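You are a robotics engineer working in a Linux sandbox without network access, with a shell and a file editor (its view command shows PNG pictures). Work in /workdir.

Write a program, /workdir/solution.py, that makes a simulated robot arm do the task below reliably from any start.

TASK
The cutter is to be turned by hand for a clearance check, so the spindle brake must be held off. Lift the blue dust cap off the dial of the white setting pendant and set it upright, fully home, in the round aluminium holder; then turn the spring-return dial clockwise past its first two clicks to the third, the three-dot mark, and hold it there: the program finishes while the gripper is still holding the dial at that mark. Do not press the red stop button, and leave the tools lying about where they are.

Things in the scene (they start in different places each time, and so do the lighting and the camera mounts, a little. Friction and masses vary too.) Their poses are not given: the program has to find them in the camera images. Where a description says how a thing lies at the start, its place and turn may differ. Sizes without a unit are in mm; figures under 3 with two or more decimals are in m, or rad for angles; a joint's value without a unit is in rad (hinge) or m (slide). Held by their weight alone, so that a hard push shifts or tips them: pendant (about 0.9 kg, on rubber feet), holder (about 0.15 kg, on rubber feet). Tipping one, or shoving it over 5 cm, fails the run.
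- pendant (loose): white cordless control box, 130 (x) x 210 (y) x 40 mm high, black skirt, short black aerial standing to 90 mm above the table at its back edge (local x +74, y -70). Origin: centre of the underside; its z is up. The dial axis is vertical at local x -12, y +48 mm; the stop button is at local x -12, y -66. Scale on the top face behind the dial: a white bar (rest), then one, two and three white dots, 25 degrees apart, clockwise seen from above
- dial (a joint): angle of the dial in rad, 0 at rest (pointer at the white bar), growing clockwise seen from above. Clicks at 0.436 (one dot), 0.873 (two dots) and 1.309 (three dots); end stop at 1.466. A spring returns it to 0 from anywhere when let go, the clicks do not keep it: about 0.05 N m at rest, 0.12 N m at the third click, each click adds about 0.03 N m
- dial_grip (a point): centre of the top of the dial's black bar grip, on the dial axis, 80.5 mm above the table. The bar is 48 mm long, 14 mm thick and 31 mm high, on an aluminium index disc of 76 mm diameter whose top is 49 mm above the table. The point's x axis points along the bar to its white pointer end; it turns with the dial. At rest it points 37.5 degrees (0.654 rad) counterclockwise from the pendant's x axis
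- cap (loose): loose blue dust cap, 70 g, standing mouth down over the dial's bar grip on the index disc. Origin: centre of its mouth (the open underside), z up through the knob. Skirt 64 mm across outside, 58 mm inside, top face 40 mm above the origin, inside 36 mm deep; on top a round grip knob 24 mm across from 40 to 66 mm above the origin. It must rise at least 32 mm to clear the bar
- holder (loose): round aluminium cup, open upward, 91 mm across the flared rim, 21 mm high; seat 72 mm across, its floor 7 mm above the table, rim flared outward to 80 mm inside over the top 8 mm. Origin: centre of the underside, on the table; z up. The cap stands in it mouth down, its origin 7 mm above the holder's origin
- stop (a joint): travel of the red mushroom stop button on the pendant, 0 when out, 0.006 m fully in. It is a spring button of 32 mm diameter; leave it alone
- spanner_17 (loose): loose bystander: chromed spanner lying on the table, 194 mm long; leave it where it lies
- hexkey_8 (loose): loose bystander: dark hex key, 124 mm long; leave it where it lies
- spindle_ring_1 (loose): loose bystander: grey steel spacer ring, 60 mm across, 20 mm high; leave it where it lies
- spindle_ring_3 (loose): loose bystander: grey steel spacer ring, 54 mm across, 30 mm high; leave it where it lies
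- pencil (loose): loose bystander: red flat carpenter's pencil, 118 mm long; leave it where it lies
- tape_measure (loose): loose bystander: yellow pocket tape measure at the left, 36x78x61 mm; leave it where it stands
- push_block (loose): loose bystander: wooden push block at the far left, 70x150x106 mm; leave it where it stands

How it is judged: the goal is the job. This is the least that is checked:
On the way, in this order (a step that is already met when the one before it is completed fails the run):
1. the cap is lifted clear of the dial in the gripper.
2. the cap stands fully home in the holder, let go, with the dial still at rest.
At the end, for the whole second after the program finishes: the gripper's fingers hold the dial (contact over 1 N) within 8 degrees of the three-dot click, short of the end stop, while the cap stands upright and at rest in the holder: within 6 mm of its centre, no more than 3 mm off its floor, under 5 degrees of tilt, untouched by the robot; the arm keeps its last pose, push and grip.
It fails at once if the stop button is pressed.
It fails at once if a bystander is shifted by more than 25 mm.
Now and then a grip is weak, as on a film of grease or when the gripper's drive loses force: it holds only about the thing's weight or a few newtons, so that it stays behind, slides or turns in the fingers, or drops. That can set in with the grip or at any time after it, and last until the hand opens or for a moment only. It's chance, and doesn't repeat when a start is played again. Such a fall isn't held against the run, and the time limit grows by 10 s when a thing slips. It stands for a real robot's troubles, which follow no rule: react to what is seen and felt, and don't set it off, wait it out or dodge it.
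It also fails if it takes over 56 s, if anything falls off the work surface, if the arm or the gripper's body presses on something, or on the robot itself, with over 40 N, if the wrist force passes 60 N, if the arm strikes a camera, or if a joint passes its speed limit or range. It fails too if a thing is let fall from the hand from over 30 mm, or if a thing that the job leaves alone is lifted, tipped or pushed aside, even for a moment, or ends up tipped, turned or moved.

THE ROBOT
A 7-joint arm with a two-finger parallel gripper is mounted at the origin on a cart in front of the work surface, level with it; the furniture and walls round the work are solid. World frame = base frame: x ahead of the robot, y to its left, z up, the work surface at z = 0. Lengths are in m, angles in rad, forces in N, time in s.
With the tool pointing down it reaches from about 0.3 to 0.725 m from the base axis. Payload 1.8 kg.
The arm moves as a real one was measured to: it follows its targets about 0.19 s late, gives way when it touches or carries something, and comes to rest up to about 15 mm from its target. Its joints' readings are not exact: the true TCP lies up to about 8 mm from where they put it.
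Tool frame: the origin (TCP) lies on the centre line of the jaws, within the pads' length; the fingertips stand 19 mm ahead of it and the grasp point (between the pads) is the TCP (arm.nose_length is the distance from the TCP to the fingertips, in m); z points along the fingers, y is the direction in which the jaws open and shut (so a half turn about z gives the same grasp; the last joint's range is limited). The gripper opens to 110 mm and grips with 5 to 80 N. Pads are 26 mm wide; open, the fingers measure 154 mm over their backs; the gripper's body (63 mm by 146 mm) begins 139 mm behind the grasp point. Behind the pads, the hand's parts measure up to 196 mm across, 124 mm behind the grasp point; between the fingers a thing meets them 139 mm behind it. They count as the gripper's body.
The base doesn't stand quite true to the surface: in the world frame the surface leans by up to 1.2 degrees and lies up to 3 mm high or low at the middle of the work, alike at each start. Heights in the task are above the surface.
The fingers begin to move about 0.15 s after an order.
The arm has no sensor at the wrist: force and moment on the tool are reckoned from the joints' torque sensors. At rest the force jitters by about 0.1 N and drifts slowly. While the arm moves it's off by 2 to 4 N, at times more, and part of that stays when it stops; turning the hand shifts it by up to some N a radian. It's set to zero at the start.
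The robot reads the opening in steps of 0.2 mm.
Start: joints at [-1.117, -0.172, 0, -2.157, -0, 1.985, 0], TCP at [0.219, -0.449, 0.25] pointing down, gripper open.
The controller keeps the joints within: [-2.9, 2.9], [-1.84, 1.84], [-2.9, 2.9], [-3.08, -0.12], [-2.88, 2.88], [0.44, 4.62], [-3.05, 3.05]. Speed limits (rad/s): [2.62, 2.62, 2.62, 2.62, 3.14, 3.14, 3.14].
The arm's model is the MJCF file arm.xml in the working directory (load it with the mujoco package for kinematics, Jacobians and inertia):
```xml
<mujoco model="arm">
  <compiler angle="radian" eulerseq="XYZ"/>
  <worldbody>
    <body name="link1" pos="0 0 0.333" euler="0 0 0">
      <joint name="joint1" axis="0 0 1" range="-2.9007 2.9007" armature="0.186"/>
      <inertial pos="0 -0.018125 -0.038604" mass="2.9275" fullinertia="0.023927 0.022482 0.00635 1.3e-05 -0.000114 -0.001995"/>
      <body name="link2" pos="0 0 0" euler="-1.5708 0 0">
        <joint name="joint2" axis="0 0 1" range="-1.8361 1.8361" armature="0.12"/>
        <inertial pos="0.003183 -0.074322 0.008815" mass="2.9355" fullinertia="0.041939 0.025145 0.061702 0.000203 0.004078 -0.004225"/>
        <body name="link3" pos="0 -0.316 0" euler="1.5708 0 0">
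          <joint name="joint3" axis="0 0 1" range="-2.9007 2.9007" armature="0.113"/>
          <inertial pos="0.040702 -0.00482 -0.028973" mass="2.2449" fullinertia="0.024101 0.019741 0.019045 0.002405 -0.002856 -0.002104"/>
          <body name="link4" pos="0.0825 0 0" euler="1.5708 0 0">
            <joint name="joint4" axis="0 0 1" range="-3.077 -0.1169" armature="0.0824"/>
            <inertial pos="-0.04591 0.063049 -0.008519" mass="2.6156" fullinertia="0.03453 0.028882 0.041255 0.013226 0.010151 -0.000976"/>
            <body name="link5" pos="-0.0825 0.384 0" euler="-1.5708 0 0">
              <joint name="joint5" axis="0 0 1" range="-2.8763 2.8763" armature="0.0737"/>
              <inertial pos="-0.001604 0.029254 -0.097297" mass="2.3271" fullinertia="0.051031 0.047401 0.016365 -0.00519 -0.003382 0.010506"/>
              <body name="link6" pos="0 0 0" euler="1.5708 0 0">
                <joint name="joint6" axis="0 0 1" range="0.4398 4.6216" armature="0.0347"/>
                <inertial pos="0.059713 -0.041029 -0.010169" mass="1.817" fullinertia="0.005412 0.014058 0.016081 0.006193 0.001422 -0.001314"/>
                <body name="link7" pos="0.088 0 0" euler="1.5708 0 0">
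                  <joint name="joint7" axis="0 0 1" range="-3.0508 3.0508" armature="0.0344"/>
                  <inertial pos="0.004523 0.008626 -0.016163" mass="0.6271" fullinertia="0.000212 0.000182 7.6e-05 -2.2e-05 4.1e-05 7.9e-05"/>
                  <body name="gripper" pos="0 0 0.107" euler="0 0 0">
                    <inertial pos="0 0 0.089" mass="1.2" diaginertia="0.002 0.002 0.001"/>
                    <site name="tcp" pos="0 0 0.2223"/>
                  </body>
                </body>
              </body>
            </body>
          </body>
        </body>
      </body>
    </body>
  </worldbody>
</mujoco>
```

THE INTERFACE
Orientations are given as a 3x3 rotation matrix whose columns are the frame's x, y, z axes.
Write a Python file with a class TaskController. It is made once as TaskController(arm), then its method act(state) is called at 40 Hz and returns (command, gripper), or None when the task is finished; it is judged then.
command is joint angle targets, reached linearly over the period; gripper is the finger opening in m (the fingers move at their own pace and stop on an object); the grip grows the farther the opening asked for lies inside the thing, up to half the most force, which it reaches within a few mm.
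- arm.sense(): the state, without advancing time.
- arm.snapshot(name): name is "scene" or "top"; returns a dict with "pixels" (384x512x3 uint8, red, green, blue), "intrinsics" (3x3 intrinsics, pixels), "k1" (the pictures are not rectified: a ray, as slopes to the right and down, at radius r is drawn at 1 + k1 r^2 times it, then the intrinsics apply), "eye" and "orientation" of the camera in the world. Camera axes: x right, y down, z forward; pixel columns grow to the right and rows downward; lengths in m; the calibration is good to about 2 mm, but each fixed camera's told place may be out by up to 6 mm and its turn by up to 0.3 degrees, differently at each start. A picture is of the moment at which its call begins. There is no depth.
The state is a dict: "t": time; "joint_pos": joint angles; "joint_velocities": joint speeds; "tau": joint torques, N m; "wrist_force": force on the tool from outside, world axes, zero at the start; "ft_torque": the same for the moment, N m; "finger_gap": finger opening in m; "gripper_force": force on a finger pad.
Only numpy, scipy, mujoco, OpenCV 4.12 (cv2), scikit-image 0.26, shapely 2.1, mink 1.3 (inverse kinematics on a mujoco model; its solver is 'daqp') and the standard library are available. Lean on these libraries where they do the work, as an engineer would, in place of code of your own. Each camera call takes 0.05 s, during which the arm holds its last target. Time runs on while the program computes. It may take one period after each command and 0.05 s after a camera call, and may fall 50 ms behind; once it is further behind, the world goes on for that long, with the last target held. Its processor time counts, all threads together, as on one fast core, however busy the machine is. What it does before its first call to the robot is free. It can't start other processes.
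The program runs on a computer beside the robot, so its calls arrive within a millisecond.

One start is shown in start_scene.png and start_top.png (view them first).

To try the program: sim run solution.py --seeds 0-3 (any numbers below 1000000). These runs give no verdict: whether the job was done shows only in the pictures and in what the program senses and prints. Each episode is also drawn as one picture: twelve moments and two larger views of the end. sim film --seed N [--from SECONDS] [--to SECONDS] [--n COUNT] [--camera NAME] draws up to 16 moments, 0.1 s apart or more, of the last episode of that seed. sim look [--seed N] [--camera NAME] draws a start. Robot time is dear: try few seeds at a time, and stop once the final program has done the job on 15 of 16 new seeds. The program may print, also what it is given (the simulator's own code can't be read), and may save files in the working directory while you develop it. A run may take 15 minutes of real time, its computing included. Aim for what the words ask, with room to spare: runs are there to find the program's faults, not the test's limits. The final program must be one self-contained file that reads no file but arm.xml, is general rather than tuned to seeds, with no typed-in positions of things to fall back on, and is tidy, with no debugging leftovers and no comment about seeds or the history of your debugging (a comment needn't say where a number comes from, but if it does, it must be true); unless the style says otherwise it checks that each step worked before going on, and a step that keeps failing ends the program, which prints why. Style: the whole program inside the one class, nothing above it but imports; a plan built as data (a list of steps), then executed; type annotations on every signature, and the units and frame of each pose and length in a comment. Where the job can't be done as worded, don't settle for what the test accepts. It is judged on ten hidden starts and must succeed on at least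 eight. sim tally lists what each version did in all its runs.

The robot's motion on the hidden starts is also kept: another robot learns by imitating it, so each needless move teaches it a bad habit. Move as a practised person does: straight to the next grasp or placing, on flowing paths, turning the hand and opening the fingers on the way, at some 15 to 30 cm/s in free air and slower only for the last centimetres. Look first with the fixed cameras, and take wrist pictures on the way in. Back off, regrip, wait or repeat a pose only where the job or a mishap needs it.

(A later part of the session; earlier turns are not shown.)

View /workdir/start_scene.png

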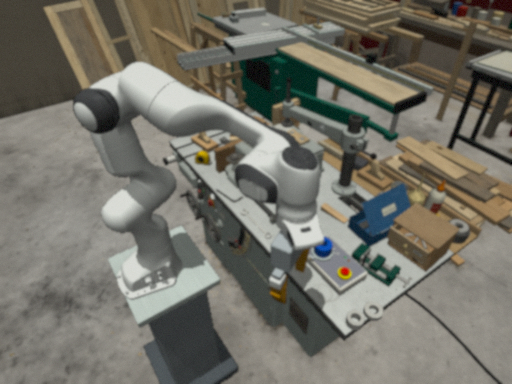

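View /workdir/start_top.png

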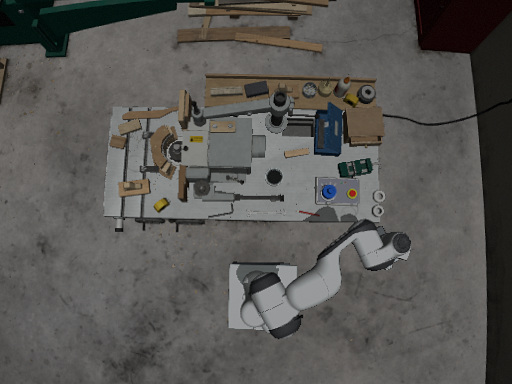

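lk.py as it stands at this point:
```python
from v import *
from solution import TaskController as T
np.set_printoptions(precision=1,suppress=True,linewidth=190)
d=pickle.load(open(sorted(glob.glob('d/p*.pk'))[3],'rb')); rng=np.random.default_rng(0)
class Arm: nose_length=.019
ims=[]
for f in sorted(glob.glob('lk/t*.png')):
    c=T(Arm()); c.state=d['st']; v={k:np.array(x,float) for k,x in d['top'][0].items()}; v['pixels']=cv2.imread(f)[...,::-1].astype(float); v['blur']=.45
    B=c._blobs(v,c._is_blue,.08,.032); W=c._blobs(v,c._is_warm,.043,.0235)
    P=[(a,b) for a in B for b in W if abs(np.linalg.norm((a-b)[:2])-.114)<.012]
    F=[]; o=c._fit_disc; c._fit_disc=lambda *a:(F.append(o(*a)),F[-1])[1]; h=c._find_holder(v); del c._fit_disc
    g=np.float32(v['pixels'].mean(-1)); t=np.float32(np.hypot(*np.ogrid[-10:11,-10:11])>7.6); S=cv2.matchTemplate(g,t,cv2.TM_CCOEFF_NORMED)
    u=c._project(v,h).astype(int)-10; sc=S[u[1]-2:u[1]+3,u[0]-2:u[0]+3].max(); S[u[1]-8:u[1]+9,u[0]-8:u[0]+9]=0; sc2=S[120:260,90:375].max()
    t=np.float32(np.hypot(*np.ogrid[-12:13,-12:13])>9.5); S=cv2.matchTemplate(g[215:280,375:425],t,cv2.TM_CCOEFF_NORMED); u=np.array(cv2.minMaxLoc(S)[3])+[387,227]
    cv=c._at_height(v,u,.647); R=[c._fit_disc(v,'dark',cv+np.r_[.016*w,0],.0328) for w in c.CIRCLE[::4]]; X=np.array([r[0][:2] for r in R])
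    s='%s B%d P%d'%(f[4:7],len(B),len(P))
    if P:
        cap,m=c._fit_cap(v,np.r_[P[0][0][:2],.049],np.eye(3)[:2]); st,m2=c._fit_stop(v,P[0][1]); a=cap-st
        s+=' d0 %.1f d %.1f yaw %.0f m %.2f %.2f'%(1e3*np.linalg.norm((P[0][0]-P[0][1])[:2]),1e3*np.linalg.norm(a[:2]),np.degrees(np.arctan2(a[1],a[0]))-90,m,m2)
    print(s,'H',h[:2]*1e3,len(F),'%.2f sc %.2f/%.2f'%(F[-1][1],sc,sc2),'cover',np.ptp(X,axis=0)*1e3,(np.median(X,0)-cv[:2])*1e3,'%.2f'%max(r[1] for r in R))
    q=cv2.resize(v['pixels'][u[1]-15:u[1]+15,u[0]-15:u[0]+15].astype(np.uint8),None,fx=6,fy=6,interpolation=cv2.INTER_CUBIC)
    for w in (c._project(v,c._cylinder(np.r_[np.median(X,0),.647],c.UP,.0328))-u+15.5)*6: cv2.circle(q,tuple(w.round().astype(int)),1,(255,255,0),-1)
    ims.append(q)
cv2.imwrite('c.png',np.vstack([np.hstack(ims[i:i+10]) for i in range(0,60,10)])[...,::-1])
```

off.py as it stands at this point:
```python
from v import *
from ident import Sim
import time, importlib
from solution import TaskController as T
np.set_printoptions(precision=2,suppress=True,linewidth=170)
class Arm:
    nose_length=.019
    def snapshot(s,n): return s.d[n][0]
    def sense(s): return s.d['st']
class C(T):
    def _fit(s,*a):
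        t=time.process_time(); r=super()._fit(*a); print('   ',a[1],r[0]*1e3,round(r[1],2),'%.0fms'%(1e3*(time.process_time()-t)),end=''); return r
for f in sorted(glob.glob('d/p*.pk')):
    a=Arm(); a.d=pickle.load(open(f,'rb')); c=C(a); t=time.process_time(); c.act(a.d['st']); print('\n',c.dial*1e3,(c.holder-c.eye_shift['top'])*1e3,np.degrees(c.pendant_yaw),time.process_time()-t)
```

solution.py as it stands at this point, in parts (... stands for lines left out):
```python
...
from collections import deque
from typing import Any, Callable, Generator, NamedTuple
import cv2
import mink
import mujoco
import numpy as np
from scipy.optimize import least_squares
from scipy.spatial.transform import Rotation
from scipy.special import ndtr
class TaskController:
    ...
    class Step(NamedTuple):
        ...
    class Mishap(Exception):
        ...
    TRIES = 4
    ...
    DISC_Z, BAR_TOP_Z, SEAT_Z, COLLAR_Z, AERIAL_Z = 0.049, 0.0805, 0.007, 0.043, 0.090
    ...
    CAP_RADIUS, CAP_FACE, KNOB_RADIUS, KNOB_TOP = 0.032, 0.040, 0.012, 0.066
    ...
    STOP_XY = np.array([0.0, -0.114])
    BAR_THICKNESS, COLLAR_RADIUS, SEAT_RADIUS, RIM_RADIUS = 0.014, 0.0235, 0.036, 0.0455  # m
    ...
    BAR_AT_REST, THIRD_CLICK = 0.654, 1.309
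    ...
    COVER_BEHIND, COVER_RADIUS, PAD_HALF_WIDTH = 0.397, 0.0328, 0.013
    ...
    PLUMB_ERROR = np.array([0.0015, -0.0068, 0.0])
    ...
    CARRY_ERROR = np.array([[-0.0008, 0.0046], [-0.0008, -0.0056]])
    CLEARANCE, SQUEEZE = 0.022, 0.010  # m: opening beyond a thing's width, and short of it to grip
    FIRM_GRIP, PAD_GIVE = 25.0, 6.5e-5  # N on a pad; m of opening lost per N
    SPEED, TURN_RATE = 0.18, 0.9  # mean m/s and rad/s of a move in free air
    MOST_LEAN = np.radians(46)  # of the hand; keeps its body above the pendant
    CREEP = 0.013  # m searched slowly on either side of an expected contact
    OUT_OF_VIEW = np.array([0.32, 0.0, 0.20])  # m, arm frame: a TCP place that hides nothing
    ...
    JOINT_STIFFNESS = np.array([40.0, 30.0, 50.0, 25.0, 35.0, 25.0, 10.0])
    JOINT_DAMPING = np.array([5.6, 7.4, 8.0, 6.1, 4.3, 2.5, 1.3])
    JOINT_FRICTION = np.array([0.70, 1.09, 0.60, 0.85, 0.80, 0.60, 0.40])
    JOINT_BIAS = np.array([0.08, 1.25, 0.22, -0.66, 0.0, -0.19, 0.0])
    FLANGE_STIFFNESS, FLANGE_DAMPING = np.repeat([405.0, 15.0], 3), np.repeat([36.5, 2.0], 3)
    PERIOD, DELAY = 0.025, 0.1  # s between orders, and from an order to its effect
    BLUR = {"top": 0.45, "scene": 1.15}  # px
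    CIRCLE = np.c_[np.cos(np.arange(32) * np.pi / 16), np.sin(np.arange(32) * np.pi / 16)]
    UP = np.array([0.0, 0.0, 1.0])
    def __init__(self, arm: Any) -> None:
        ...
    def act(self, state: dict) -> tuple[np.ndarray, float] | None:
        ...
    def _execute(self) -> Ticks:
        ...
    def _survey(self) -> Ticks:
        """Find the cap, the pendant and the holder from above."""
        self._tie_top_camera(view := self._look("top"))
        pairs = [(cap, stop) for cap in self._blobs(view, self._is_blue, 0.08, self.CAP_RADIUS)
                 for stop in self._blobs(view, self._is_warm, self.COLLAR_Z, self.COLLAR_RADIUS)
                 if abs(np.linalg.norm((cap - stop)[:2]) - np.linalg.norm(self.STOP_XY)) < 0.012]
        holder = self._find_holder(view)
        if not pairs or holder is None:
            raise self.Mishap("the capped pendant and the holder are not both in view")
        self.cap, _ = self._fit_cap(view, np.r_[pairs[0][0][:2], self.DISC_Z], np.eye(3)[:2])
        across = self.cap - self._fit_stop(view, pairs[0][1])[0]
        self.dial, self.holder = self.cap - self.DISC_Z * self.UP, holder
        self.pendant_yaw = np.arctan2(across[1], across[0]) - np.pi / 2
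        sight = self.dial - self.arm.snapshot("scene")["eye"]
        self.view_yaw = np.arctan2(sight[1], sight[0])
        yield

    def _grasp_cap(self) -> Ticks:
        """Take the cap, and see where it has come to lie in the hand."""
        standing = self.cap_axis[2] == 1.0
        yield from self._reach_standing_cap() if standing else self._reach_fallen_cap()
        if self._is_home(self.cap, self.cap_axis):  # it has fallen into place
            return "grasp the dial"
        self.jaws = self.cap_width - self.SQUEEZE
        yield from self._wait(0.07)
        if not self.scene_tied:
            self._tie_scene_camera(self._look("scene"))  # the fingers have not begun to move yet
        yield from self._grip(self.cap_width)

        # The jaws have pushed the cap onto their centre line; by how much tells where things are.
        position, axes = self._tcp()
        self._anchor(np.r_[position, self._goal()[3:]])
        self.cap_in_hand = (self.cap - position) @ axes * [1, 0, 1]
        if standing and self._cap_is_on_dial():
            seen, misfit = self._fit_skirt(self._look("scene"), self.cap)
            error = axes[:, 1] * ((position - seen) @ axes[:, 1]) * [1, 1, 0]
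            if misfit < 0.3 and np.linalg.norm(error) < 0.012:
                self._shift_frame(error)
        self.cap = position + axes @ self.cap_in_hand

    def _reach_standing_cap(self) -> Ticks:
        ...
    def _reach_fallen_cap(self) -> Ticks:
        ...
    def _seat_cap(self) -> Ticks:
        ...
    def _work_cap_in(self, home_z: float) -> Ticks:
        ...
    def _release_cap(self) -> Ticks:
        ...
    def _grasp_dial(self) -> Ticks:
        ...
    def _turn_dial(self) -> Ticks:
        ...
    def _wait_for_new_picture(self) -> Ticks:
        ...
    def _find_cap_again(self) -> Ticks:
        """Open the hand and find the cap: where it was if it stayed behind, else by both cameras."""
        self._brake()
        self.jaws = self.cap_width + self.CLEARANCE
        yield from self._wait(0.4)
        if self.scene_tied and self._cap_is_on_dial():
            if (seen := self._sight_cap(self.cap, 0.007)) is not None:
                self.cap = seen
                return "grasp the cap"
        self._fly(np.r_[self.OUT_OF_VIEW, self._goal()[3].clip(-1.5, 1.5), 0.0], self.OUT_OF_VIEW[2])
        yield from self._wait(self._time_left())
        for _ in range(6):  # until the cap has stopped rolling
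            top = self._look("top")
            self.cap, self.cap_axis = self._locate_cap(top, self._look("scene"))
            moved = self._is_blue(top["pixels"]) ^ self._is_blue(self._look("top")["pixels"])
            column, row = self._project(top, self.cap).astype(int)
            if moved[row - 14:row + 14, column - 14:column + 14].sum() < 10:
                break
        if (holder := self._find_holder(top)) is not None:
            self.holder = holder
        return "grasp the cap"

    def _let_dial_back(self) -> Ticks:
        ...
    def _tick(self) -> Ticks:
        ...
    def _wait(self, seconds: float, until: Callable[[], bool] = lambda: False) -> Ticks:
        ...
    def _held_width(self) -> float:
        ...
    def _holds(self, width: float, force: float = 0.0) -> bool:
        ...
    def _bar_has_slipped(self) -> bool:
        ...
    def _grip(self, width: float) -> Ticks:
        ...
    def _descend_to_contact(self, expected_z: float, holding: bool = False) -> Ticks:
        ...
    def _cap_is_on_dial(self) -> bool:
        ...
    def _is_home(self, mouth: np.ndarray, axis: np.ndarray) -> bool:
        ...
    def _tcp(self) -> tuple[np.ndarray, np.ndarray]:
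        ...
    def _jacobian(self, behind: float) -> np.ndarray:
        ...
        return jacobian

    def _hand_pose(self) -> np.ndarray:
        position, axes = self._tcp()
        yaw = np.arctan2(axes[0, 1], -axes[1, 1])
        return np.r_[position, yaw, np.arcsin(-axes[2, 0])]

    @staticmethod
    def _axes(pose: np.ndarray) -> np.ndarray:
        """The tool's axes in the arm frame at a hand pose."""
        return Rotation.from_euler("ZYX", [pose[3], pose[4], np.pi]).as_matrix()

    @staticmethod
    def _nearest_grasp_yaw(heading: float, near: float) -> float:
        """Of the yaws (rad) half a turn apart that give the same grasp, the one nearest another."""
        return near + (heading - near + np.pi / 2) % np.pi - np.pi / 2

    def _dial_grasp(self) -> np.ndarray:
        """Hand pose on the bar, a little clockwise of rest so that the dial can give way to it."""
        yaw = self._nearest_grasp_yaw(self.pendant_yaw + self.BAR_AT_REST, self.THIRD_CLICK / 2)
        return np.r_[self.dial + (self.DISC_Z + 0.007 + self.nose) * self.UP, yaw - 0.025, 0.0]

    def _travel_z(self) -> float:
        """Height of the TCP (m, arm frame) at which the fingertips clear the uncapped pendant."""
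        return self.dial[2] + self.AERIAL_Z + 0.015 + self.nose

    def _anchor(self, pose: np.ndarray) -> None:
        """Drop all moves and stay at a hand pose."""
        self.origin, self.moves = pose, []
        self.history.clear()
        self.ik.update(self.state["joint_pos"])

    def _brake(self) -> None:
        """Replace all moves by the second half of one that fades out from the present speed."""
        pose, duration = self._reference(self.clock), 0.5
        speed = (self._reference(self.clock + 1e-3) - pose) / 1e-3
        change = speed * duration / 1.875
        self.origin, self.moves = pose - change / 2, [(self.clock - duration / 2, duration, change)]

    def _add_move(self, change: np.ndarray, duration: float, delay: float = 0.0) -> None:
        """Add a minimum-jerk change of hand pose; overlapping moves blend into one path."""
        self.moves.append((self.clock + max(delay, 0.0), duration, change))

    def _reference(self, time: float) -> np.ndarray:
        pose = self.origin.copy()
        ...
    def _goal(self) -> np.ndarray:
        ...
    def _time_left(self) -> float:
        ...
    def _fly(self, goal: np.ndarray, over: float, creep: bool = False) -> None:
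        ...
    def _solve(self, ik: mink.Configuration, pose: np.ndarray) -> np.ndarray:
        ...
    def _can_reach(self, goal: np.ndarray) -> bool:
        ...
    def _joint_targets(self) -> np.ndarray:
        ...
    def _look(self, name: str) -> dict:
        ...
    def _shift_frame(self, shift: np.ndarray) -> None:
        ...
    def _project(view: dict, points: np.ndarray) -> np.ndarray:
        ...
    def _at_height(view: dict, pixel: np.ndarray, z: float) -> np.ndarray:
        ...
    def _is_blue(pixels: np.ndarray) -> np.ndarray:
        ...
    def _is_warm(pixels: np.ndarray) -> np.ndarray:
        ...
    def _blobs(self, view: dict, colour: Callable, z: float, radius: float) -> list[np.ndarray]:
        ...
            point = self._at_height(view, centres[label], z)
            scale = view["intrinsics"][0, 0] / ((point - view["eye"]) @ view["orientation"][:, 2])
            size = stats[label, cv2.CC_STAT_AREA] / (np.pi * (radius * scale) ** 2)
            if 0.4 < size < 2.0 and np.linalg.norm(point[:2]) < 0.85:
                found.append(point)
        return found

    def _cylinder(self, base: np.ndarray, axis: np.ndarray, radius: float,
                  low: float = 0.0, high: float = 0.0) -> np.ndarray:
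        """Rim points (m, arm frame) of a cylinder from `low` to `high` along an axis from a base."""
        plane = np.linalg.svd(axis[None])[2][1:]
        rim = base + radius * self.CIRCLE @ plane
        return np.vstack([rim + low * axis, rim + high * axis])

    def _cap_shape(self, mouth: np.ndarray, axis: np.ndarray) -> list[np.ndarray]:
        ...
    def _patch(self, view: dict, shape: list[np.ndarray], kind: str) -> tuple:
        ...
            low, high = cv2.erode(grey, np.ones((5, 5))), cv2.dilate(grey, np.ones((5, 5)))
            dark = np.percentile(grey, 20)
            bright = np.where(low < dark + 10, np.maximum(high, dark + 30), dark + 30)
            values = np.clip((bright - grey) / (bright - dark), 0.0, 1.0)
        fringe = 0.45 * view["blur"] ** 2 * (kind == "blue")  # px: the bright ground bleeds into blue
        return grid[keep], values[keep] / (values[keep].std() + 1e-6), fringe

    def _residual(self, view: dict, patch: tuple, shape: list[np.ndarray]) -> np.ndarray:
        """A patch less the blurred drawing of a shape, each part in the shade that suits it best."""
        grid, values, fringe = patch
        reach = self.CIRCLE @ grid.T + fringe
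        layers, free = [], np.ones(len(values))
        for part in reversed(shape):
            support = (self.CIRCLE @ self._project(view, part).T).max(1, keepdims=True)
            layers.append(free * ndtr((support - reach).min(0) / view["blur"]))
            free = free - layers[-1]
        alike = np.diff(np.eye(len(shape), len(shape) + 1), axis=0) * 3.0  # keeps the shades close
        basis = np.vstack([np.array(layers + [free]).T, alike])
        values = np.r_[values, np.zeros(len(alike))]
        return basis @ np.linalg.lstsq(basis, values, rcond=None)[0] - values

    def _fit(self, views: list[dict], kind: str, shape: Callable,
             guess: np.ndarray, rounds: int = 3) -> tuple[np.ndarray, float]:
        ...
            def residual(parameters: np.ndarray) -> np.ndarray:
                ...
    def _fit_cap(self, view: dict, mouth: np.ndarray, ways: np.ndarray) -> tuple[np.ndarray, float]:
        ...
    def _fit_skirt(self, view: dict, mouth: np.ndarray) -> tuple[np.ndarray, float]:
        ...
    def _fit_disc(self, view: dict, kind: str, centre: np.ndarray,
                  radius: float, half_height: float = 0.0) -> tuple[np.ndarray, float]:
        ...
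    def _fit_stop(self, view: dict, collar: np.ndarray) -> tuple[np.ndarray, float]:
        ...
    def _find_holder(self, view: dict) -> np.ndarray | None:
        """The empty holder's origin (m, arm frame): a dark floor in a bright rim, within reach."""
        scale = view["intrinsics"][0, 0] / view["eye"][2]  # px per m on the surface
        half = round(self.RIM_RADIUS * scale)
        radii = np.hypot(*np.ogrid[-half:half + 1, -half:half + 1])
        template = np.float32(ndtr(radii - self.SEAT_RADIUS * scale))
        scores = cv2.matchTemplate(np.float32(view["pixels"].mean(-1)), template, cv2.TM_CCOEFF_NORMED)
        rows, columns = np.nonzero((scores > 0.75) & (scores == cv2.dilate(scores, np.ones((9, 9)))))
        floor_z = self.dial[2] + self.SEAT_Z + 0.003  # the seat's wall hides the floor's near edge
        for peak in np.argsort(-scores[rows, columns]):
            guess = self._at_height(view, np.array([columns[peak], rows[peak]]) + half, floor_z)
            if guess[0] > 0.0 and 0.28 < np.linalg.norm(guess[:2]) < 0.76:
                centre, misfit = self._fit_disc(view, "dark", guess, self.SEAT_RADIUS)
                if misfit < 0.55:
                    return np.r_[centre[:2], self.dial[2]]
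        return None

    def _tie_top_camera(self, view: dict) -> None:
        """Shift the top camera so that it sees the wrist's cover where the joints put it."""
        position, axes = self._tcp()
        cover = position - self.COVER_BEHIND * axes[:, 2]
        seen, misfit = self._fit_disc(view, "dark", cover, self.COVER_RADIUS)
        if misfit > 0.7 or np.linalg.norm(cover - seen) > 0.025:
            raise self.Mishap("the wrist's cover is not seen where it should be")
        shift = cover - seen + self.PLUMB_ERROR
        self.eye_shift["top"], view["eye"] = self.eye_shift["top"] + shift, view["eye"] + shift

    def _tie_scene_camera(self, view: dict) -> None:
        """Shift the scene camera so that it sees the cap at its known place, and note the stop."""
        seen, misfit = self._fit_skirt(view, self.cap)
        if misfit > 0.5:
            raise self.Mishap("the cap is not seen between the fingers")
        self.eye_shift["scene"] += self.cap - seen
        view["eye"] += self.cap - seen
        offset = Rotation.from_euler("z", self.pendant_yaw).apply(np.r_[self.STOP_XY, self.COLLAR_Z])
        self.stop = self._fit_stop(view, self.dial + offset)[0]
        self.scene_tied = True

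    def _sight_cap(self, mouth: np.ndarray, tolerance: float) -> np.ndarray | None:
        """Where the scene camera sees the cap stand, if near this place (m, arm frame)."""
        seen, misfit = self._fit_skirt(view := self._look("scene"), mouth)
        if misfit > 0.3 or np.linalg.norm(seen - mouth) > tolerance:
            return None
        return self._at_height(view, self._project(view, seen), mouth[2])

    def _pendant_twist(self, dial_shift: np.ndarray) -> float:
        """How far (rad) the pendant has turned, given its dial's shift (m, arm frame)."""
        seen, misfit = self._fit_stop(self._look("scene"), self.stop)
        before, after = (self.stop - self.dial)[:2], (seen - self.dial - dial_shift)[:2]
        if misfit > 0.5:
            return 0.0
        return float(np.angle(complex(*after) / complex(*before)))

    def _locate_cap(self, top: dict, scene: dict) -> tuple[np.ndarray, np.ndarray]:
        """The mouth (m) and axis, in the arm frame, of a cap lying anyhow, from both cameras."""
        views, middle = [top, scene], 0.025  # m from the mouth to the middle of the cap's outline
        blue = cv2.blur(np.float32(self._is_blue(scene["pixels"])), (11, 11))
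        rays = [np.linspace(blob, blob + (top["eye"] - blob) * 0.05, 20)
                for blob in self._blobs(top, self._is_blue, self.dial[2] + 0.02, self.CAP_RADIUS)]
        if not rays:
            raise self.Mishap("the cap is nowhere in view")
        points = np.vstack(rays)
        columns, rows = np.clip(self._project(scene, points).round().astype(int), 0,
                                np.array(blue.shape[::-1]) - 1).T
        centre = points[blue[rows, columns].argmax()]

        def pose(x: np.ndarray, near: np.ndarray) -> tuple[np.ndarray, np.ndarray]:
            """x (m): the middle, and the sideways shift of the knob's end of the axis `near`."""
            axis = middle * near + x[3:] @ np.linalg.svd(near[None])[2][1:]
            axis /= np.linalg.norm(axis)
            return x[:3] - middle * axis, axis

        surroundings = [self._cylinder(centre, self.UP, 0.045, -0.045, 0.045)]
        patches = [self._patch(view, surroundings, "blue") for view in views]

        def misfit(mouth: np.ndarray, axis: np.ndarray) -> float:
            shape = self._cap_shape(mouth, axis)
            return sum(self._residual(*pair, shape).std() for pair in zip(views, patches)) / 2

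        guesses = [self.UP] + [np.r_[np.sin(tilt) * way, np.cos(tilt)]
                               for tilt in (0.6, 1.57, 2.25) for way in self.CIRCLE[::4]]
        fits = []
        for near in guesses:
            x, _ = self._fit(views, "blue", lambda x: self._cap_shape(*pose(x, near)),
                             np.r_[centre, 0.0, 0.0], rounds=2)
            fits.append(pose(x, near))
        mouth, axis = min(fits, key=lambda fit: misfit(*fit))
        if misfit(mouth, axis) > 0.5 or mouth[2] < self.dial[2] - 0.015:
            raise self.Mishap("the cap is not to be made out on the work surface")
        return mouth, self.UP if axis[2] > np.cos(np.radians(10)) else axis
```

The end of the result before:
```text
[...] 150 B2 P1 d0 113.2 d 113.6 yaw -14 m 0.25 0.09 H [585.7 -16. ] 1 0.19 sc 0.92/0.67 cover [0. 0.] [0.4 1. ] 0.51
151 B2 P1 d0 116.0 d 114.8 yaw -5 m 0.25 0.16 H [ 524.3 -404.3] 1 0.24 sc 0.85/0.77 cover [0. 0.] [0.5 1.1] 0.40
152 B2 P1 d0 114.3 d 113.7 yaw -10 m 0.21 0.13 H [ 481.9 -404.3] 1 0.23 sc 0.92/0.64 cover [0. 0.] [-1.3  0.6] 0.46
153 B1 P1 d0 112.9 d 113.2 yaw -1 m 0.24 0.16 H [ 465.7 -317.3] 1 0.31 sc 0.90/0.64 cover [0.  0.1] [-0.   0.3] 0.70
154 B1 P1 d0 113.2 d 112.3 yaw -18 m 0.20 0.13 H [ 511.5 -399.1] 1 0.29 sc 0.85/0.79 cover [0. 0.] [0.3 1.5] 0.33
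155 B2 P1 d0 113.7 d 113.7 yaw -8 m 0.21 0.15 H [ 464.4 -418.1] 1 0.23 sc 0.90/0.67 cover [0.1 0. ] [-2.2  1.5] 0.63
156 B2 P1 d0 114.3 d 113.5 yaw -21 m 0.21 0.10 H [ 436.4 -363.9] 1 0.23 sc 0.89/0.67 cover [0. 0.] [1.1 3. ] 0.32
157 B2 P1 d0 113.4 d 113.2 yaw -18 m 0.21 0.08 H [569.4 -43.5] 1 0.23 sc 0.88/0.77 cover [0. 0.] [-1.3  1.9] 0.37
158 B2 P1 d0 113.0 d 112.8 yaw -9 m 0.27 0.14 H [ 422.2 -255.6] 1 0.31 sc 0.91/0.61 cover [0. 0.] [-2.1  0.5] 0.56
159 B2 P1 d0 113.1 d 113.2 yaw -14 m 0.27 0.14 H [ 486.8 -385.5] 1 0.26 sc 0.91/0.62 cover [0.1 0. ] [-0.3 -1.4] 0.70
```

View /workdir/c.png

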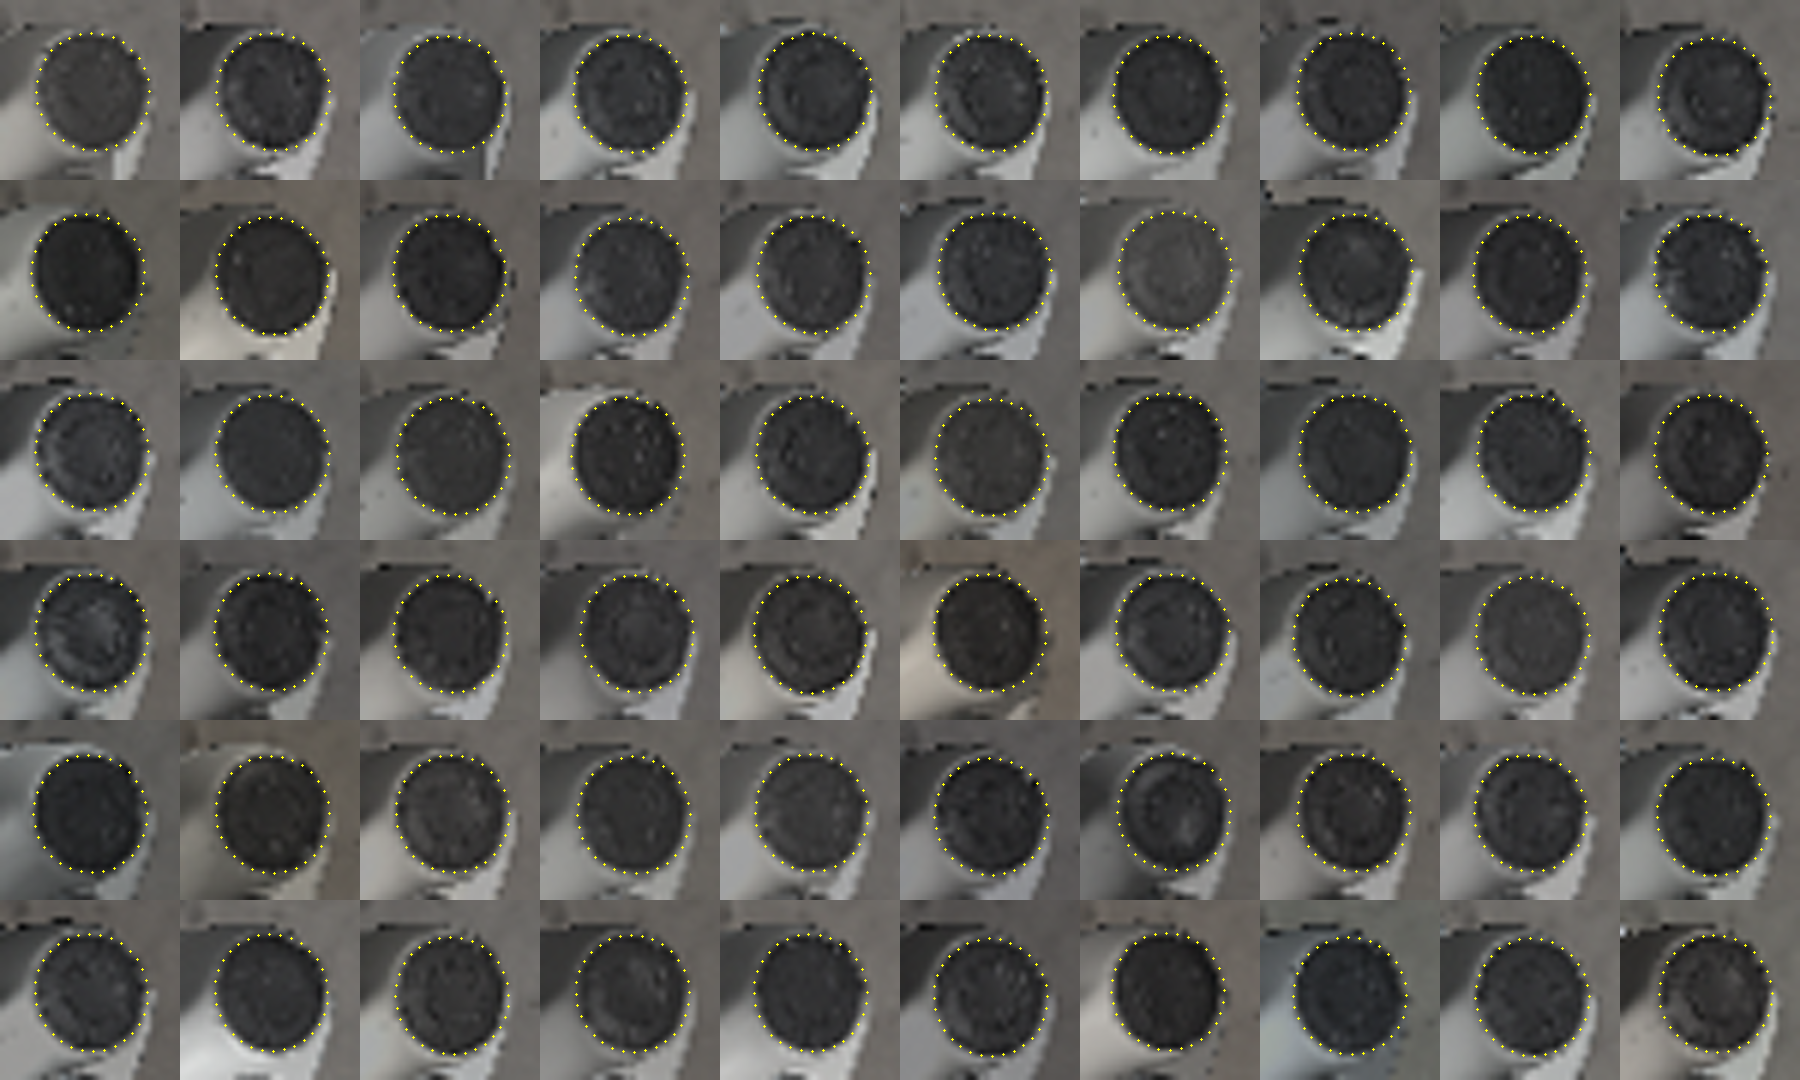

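```bash
cd /workdir; export OMP_NUM_THREADS=1; python - <<'E'
s=open('solution.py').read()
def rep(a,b,n=1):
    global s
    assert s.count(a)==n,(a,s.count(a))
    s=s.replace(a,b)
def cut(a,b,new):
    global s
    i=s.index(a); j=s.index(b,i); s=s[:i]+new+s[j:]
cut("    @staticmethod\n    def _is_blue","    def _cylinder(",'''    @staticmethod
    def _blue(pixels: np.ndarray) -> np.ndarray:
        """By how much each pixel is blue, like the cap; 0 where it is not clearly so."""
        tint = pixels[..., 2] - pixels[..., :2].max(-1)
        return tint * (tint > np.maximum(0.22 * pixels[..., 2], 20))

    @staticmethod
    def _warm(pixels: np.ndarray) -> np.ndarray:
        """By how much each pixel is red or yellow, like the stop; 0 where it is not clearly so."""
        tint = pixels[..., 0] - pixels[..., 2]
        return tint * (tint > np.maximum(0.38 * pixels[..., 0], 25))

    def _blobs(self, view: dict, colour: Callable, z: float, radius: float) -> list[np.ndarray]:
        """Centres (m, arm frame, at height z) of patches about a disc's size, strongest first."""
        tint = colour(view["pixels"])
        _, labels, stats, centres = cv2.connectedComponentsWithStats(np.uint8(tint > 0))
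        areas = stats[:, cv2.CC_STAT_AREA]
        strengths = np.bincount(labels.ravel(), tint.ravel()) / areas
        found = []
        for label in sorted(1 + np.flatnonzero(areas[1:] > 30), key=lambda i: -strengths[i]):
            point = self._at_height(view, centres[label], z)
            scale = view["intrinsics"][0, 0] / ((point - view["eye"]) @ view["orientation"][:, 2])
            size = areas[label] / (np.pi * (radius * scale) ** 2)
            if 0.5 < size < 2.0 and np.linalg.norm(point[:2]) < 0.85:
                found.append(point)
        return found

''')
rep('''self._is_blue(top["pixels"]) ^ self._is_blue(self._look("top")["pixels"])''','''(self._blue(top["pixels"]) > 0) ^ (self._blue(self._look("top")["pixels"]) > 0)''')
s=s.replace("self._is_blue","self._blue").replace("self._is_warm","self._warm")
cut("        rows, columns = np.nonzero((scores","    def _tie_top_camera",'''        rows, columns = np.nonzero((scores > 0.68) & (scores == cv2.dilate(scores, np.ones((9, 9)))))
        floor_z = self.dial[2] + self.SEAT_Z + 0.003  # the seat's wall hides the floor's near edge
        best, best_merit = None, 0.2
        for row, column in zip(rows, columns):
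            guess = self._at_height(view, np.array([column, row]) + half, floor_z)
            if guess[0] > 0.3 and np.linalg.norm(guess[:2]) < 0.76:  # ahead of the robot's cart
                centre, misfit = self._fit_disc(view, "dark", guess, self.SEAT_RADIUS)
                if scores[row, column] - misfit > best_merit:
                    best, best_merit = np.r_[centre[:2], self.dial[2]], scores[row, column] - misfit
        return best

''')
rep("if misfit > 0.7 or","if misfit > 0.9 or")
rep("if misfit < 0.3 and","if misfit < 0.45 and")
rep("if misfit > 0.3 or","if misfit > 0.45 or")
rep('''        if misfit > 0.5:
            raise self.Mishap("the cap is not seen between''','''        if misfit > 0.6:
            raise self.Mishap("the cap is not seen between''')
rep('''        if (holder := self._find_holder(top)) is not None:
            self.holder = holder
''','''        holder = self._find_holder(top)  # the cap may have knocked it, or may be hiding it
        if (holder is not None and np.linalg.norm(holder - self.holder) < 0.04
                and np.linalg.norm((holder - self.cap)[:2]) > self.RIM_RADIUS + self.CAP_RADIUS):
            self.holder = holder
''')
rep('''    def _residual(self, view: dict, patch: tuple, shape: list[np.ndarray]) -> np.ndarray:
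        """A patch less the blurred drawing of a shape, each part in the shade that suits it best."""''','''    def _residual(self, view: dict, patch: tuple, shape: list[np.ndarray]) -> np.ndarray:
        """A patch less the blurred drawing of a shape, each part in the shade that suits it best.

        A view's "evenness" is the weight with which the parts' shades are kept alike.
        """''')
rep("axis=0) * 3.0  # keeps the shades close",'axis=0) * view.get("evenness", 0.0)')
cut("        views, middle = [top, scene]","        def pose(x",'''        views = [dict(view, evenness=3.0) for view in (top, scene)]
        middle = 0.025  # m from the mouth to the middle of the cap's outline
        blobs = self._blobs(top, self._blue, self.dial[2] + 0.01, self.CAP_RADIUS)
        if not blobs:
            raise self.Mishap("the cap is nowhere in view")
        ray = np.linspace(blobs[0], blobs[0] + (top["eye"] - blobs[0]) * 0.05, 20)
        blue = cv2.blur(np.float32(self._blue(scene["pixels"]) > 0), (15, 15))
        columns, rows = self._project(scene, ray).astype(int).clip(0, np.array(blue.T.shape) - 1).T
        centre = ray[blue[rows, columns].argmax()]

''')
rep('''            return sum(self._residual(*pair, shape).std() for pair in zip(views, patches)) / 2
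''','''            doubt = 1.2 if 0.2 < axis[2] < 0.96 else 1.0  # it stays half tipped only if propped up
            return doubt * np.mean([self._residual(*pair, shape).std() for pair in zip(views, patches)])
''')
rep("misfit(mouth, axis) > 0.5 or","misfit(mouth, axis) > 0.65 or")
rep("        return mouth, self.UP if axis[2] > np.cos(np.radians(10)) else axis\n",'''        if axis[2] < 0.96:
            return mouth, axis
        return self._fit_cap(top, mouth, np.eye(3)[:2])[0], self.UP  # near enough to standing
''')
open('solution.py','w').write(s)
E
sed -i 's/_is_blue/_blue/;s/_is_warm/_warm/' lk.py
sed -i "s/^    s='%s B%d P%d'%(f\[4:7\],len(B),len(P))/    s='%s B%d P%d first=%s'%(f[4:7],len(B),len(P),P[0][0] is B[0])/; s/len(F),'%.2f sc %.2f\/%.2f'%(F\[-1\]\[1\],sc,sc2)/np.round(sorted(x[1]*10 for x in F),1)[:3],'%.2f'%sc/" lk.py; python lk.py | cut -c1-110
python - <<'E'
s=open('solution.py').read().replace("        if misfit(mouth, axis) > 0.65","        print('      ',sorted({(round(float(misfit(*f)),2),round(np.degrees(np.arccos(f[1][2]))/10)*10) for f in fits})[:5])\n        if misfit(mouth, axis) > 0.65"); open('tmp_s.py','w').write(s)
E
sed -i 's/from solution/from tmp_s/; s/; print(g\[-9:-3\],h,.*$//' loc.py; python loc.py; python off.py | grep -v dark
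```

```text
100 B1 P1 first=True d0 111.9 d 112.0 yaw -0 m 0.16 0.15 H [ 432.3 -318.2] [3.2 8.  8.6] 0.91 cover [0. 0.] [0
101 B1 P1 first=True d0 112.3 d 112.0 yaw -8 m 0.17 0.16 H [ 450.4 -270.9] [2.6 7.9] 0.88 cover [0. 0.] [0.7 0
102 B2 P1 first=True d0 114.4 d 114.5 yaw -13 m 0.20 0.13 H [ 455.1 -400.7] [2.4 6.7 7. ] 0.89 cover [0. 0.] [
103 B2 P1 first=True d0 113.3 d 113.3 yaw -0 m 0.16 0.11 H [ 459.9 -388.4] [2.3 6.7 8.1] 0.91 cover [0. 0.] [-
104 B1 P1 first=True d0 116.5 d 115.5 yaw -19 m 0.10 0.12 H [614.  -78.3] [3.5] 0.89 cover [0. 0.] [ 1.  -1.2]
105 B2 P1 first=True d0 112.7 d 112.8 yaw -8 m 0.12 0.14 H [ 576.8 -282.7] [2.8 7.6 8.1] 0.92 cover [0. 0.] [0
106 B2 P1 first=True d0 114.6 d 113.9 yaw -12 m 0.12 0.12 H [ 479.3 -369.9] [2.2 6.3 7.1] 0.89 cover [0. 0.] [
107 B2 P1 first=True d0 114.1 d 114.2 yaw -3 m 0.13 0.12 H [ 609.2 -187.7] [3.1 6.8 8.3] 0.88 cover [0. 0.] [ 
108 B2 P1 first=True d0 114.2 d 114.1 yaw -15 m 0.15 0.14 H [ 457.9 -447.2] [2.3 7.9] 0.90 cover [0. 0.] [-1. 
109 B2 P1 first=True d0 114.4 d 114.3 yaw -15 m 0.14 0.12 H [ 556.  -157.9] [2.5] 0.90 cover [0. 0.] [-2.  -0.
110 B1 P1 first=True d0 113.6 d 113.8 yaw -11 m 0.16 0.14 H [ 491.3 -305.9] [2.5 7.7] 0.86 cover [0. 0.] [0.3 
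111 B1 P1 first=True d0 115.1 d 115.1 yaw -4 m 0.15 0.19 H [ 507.7 -404.4] [2.2 6.  7.2] 0.88 cover [0. 0.] [-
112 B2 P1 first=True d0 115.2 d 114.4 yaw -21 m 0.13 0.11 H [ 559.3 -127.2] [2.5 8.1] 0.91 cover [0. 0.] [0.1 
113 B1 P1 first=True d0 112.4 d 112.4 yaw -8 m 0.12 0.10 H [604.4 -17.3] [2.1 7.6 8.1] 0.93 cover [0.  0.1] [-
114 B2 P1 first=True d0 114.0 d 113.9 yaw -5 m 0.15 0.14 H [ 428.8 -408.8] [2.  6.2 7.6] 0.93 cover [0. 0.] [-
115 B2 P1 first=True d0 114.6 d 113.9 yaw -2 m 0.11 0.11 H [569.3  -3.9] [1.9 7.3 8.1] 0.92 cover [0. 0.] [ 1.
116 B1 P1 first=True d0 113.2 d 113.0 yaw -8 m 0.14 0.15 H [ 476.3 -252. ] [3.4 7.6 8.2] 0.90 cover [0.1 0. ] 
117 B1 P1 first=True d0 112.2 d 112.8 yaw -14 m 0.17 0.11 H [ 470.4 -400.4] [2.5 7.4 8. ] 0.88 cover [0.1 0. ]
118 B2 P1 first=True d0 112.8 d 112.9 yaw -18 m 0.17 0.08 H [590.5 -61.7] [2.4 7.9] 0.91 cover [0. 0.] [-0.5  
119 B2 P1 first=True d0 113.5 d 113.6 yaw -7 m 0.17 0.11 H [594.2 -80.2] [2.7] 0.88 cover [0. 0.] [-0.   1.2] 
120 B1 P1 first=True d0 113.5 d 112.9 yaw -5 m 0.16 0.13 H [604.6  -8.4] [2.5 7.6] 0.89 cover [0. 0.] [0.7 0.6
121 B1 P1 first=True d0 112.0 d 112.2 yaw -7 m 0.12 0.09 H [572.7 -49.7] [2.5 7.8] 0.91 cover [0. 0.] [-0.1  0
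122 B1 P1 first=True d0 113.0 d 114.0 yaw -16 m 0.14 0.10 H [614.2 -12.5] [3.2 6.8] 0.90 cover [0. 0.] [-1.5 -
123 B2 P1 first=True d0 114.7 d 113.8 yaw -19 m 0.16 0.14 H [ 491.7 -330.9] [2.4 6.8 8. ] 0.82 cover [0. 0.] [
124 B2 P1 first=True d0 113.8 d 113.8 yaw -2 m 0.14 0.14 H [ 505.4 -293.3] [2.5 7.1] 0.92 cover [0. 0.] [-1.  
125 B1 P1 first=True d0 114.8 d 114.2 yaw -18 m 0.13 0.16 H [ 445.6 -423.8] [2.3] 0.93 cover [0. 0.] [-2.2  0.
126 B2 P1 first=True d0 113.5 d 113.7 yaw -18 m 0.18 0.08 H [ 619.4 -128.4] [2.8 7.7] 0.90 cover [0. 0.] [0.8 
127 B1 P1 first=True d0 114.2 d 114.2 yaw -5 m 0.13 0.11 H [579.6 -88.7] [2.5] 0.93 cover [0. 0.] [-0.1 -1.4] 
128 B2 P1 first=True d0 113.4 d 113.4 yaw -11 m 0.14 0.14 H [ 527.9 -279.8] [3.2 8. ] 0.87 cover [0. 0.] [ 0.1
129 B2 P1 first=True d0 113.0 d 113.3 yaw -1 m 0.16 0.16 H [ 448.4 -390.2] [3.1 6.9 7. ] 0.88 cover [0. 0.] [-
130 B2 P1 first=True d0 111.6 d 112.5 yaw -11 m 0.16 0.13 H [634.6  10. ] [2.7 7.8 8. ] 0.89 cover [0.3 0.1] [
131 B2 P1 first=True d0 113.4 d 113.3 yaw -20 m 0.16 0.11 H [ 586.9 -120. ] [3.4 6.4 8. ] 0.87 cover [0. 0.] [
132 B2 P1 first=True d0 112.3 d 112.5 yaw -2 m 0.20 0.16 H [ 459. -371.] [2.8 7.5] 0.82 cover [0. 0.] [-0.4  1
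133 B3 P1 first=True d0 113.2 d 112.7 yaw -7 m 0.18 0.12 H [ 445.1 -392.1] [2.] 0.88 cover [0.1 0. ] [-0.1 -2.
134 B2 P1 first=True d0 115.2 d 115.6 yaw -3 m 0.17 0.14 H [ 601.7 -192. ] [2.9 8.2] 0.89 cover [0. 0.] [-0.6 
135 B1 P1 first=True d0 112.0 d 112.1 yaw 2 m 0.19 0.14 H [607.  -36.6] [2.3 7.1 7.6] 0.87 cover [0. 0.] [0.4 
136 B2 P1 first=True d0 112.9 d 112.7 yaw -15 m 0.17 0.14 H [ 454.5 -414.2] [1.9 7.6 8.1] 0.92 cover [0.1 0. ]
137 B2 P1 first=True d0 114.4 d 114.3 yaw -5 m 0.12 0.13 H [ 534.6 -434.2] [2.2 7.2 7.5] 0.92 cover [0. 0.] [-
138 B1 P1 first=True d0 113.0 d 113.1 yaw 2 m 0.19 0.10 H [584.4 -17.9] [2.8] 0.90 cover [0. 0.] [-1.5  0.4] 0
139 B2 P1 first=True d0 114.2 d 113.8 yaw -16 m 0.17 0.11 H [ 432.2 -407.8] [2.8 8. ] 0.77 cover [0. 0.] [ 0.8
140 B2 P1 first=True d0 113.5 d 113.9 yaw -18 m 0.20 0.14 H [ 478.1 -407.4] [2.  6.6] 0.86 cover [0. 0.] [-0.4
141 B1 P1 first=True d0 113.8 d 113.5 yaw -19 m 0.18 0.14 H [550.7  22.4] [2.5 6.5 7.8] 0.86 cover [0. 0.] [-0
142 B1 P1 first=True d0 114.2 d 113.9 yaw 1 m 0.13 0.15 H [ 475.2 -287.6] [2.7 8.2] 0.94 cover [0.1 0.1] [-0.3
143 B1 P1 first=True d0 113.4 d 113.5 yaw -4 m 0.13 0.13 H [ 500.1 -340.5] [2.2] 0.93 cover [0. 0.] [-1.  -0.4
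144 B1 P1 first=True d0 113.5 d 112.7 yaw -19 m 0.14 0.10 H [ 564.9 -115. ] [2.8 7.3 8. ] 0.90 cover [0. 0.] [
145 B2 P1 first=True d0 112.2 d 112.3 yaw -19 m 0.14 0.10 H [613.6 -16.5] [2.5] 0.93 cover [0. 0.] [-1.7  1.2]
146 B2 P1 first=True d0 111.5 d 111.9 yaw -17 m 0.26 0.15 H [ 480.5 -410.4] [4.5 6.2] 0.82 cover [0.  0.1] [ 0
147 B2 P1 first=True d0 112.7 d 112.9 yaw -7 m 0.15 0.11 H [572.5 -23.1] [2.5 8. ] 0.89 cover [0. 0.] [ 0.3 -0
148 B1 P1 first=True d0 113.4 d 113.4 yaw -5 m 0.14 0.16 H [ 508.9 -428.9] [3.] 0.84 cover [0. 0.] [0.1 1.5] 0
149 B2 P1 first=True d0 112.5 d 113.4 yaw -5 m 0.14 0.10 H [ 441.1 -143.9] [2.1 8. ] 0.94 cover [0. 0.] [-2.1 
150 B2 P1 first=True d0 113.2 d 113.8 yaw -14 m 0.17 0.09 H [585.7 -16. ] [1.9 7.5] 0.92 cover [0. 0.] [0.4 1.
151 B2 P1 first=True d0 116.0 d 114.9 yaw -5 m 0.24 0.16 H [ 524.3 -404.3] [2.4 6.1] 0.85 cover [0. 0.] [0.5 1
152 B2 P1 first=True d0 114.3 d 113.8 yaw -10 m 0.13 0.13 H [ 481.9 -404.3] [2.3 8.1] 0.92 cover [0. 0.] [-1.3
153 B1 P1 first=True d0 112.9 d 113.2 yaw -1 m 0.15 0.16 H [ 465.7 -317.3] [3.1] 0.90 cover [0.  0.1] [-0.   0
154 B1 P1 first=True d0 113.2 d 112.3 yaw -18 m 0.18 0.13 H [ 511.5 -399.1] [2.9 6.1] 0.85 cover [0. 0.] [0.3 
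155 B2 P1 first=True d0 113.7 d 113.5 yaw -8 m 0.15 0.15 H [ 464.4 -418.1] [2.3 6.2 7.4] 0.90 cover [0.1 0. ] 
156 B2 P1 first=True d0 114.3 d 113.5 yaw -21 m 0.18 0.10 H [ 436.4 -363.9] [2.3 7.7 7.7] 0.89 cover [0. 0.] [
157 B2 P1 first=True d0 113.4 d 113.2 yaw -18 m 0.18 0.08 H [569.4 -43.5] [2.3 7.3 7.7] 0.88 cover [0. 0.] [-1
158 B2 P1 first=True d0 113.0 d 112.7 yaw -9 m 0.16 0.14 H [ 422.2 -255.6] [3.1] 0.91 cover [0. 0.] [-2.1  0.5
159 B2 P1 first=True d0 113.1 d 113.3 yaw -14 m 0.16 0.14 H [ 486.8 -385.5] [2.6] 0.91 cover [0.1 0. ] [-0.3 -
       [(0.15, 130), (0.16, 130), (0.19, 140), (0.29, 140), (0.3, 130)]
     [534.55 -73.12  54.82] [-0.38 -0.72 -0.58] 126 1.37
       [(0.21, 20), (0.25, 150), (0.31, 130), (0.32, 120), (0.34, 30)]
     [ 532.04 -144.78   49.57] [0.24 0.25 0.94] 20 1.24
       [(0.23, 120), (0.24, 120), (0.28, 150), (0.3, 140), (0.31, 130)]
     [ 580.49 -315.59   46.91] [-0.16  0.84 -0.52] 121 1.42
       [(0.23, 120), (0.25, 120), (0.28, 150), (0.3, 140), (0.31, 120)]
     [ 580.37 -315.55   46.79] [-0.15  0.84 -0.52] 121 1.42
       [(0.26, 120), (0.27, 150), (0.31, 160), (0.32, 30), (0.37, 50)]
     [ 577.38 -322.79   44.7 ] [ 0.6   0.56 -0.57] 125 1.08
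       [(0.19, 90), (0.21, 100), (0.31, 20), (0.33, 160), (0.33, 170)]
     [ 457.01 -347.98   37.01] [ 0.31  0.95 -0.  ] 90 1.4
       [(0.14, 10), (0.15, 10), (0.18, 170), (0.2, 160), (0.23, 120)]
     [ 458.51 -330.71    5.15] [0. 0. 1.] 0 1.22
       [(0.17, 130), (0.3, 140), (0.34, 50), (0.34, 130), (0.35, 20)]
     [548.31 -91.81  53.91] [ 0.02 -0.75 -0.66] 131 1.09
       [(0.14, 0), (0.17, 160), (0.26, 110), (0.29, 150), (0.3, 70)]
     [555.78 -16.75  12.68] [0. 0. 1.] 0 1.41
       [(0.14, 0), (0.17, 160), (0.26, 100), (0.26, 110), (0.3, 150)]
     [555.5  -13.73  12.25] [0. 0. 1.] 0 1.27
       [(0.69, 150), (0.7, 150), (0.72, 130), (0.72, 140), (0.75, 140)]
    the cap is not to be made out on the work surface
       [(0.69, 150), (0.69, 160), (0.71, 160), (0.72, 130), (0.72, 140)]
    the cap is not to be made out on the work surface
       [(0.69, 150), (0.7, 150), (0.71, 160), (0.72, 130), (0.72, 140)]
    the cap is not to be made out on the work surface
       [(0.69, 150), (0.71, 140), (0.72, 130), (0.72, 140), (0.72, 150)]
    the cap is not to be made out on the work surface
       [(0.22, 120), (0.22, 130), (0.29, 160), (0.3, 160), (0.32, 10)]
     [ 405.58 -346.69   48.43] [ 0.7   0.41 -0.58] 125 1.27
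       [(0.19, 0), (0.2, 170), (0.23, 180), (0.26, 120), (0.27, 120)]
     [ 406.43 -371.18   -2.16] [0. 0. 1.] 0 1.31
 [ 533.28 -194.12    0.  ] [600.79  -5.49   0.  ] 1.5503119803763896 0.05163540999999994
 [538.69 -94.28   0.  ] [ 473.67 -439.85    0.  ] -7.60416446111893 0.049015689999999945
 [ 549.29 -113.38    0.  ] [ 429.22 -433.19    0.  ] -20.216880066319966 0.05200482000000006
 [ 508.32 -200.3     0.  ] [ 432.65 -421.92    0.  ] -22.573214804876567 0.05563549999999995
 [ 507.46 -201.29    0.  ] [560.51 -23.24   0.  ] -15.748492554390747 0.049031080000000005
 [ 501.06 -307.57    0.  ] [ 554.22 -151.49    0.  ] -20.99219349270834 0.05834769000000006
 [559.   -92.25   0.  ] [ 438.14 -389.26    0.  ] -12.851567538955425 0.057568799999999976
 [ 540.87 -140.61    0.  ] [ 502.65 -392.54    0.  ] -17.05673989534146 0.05332119000000002
```

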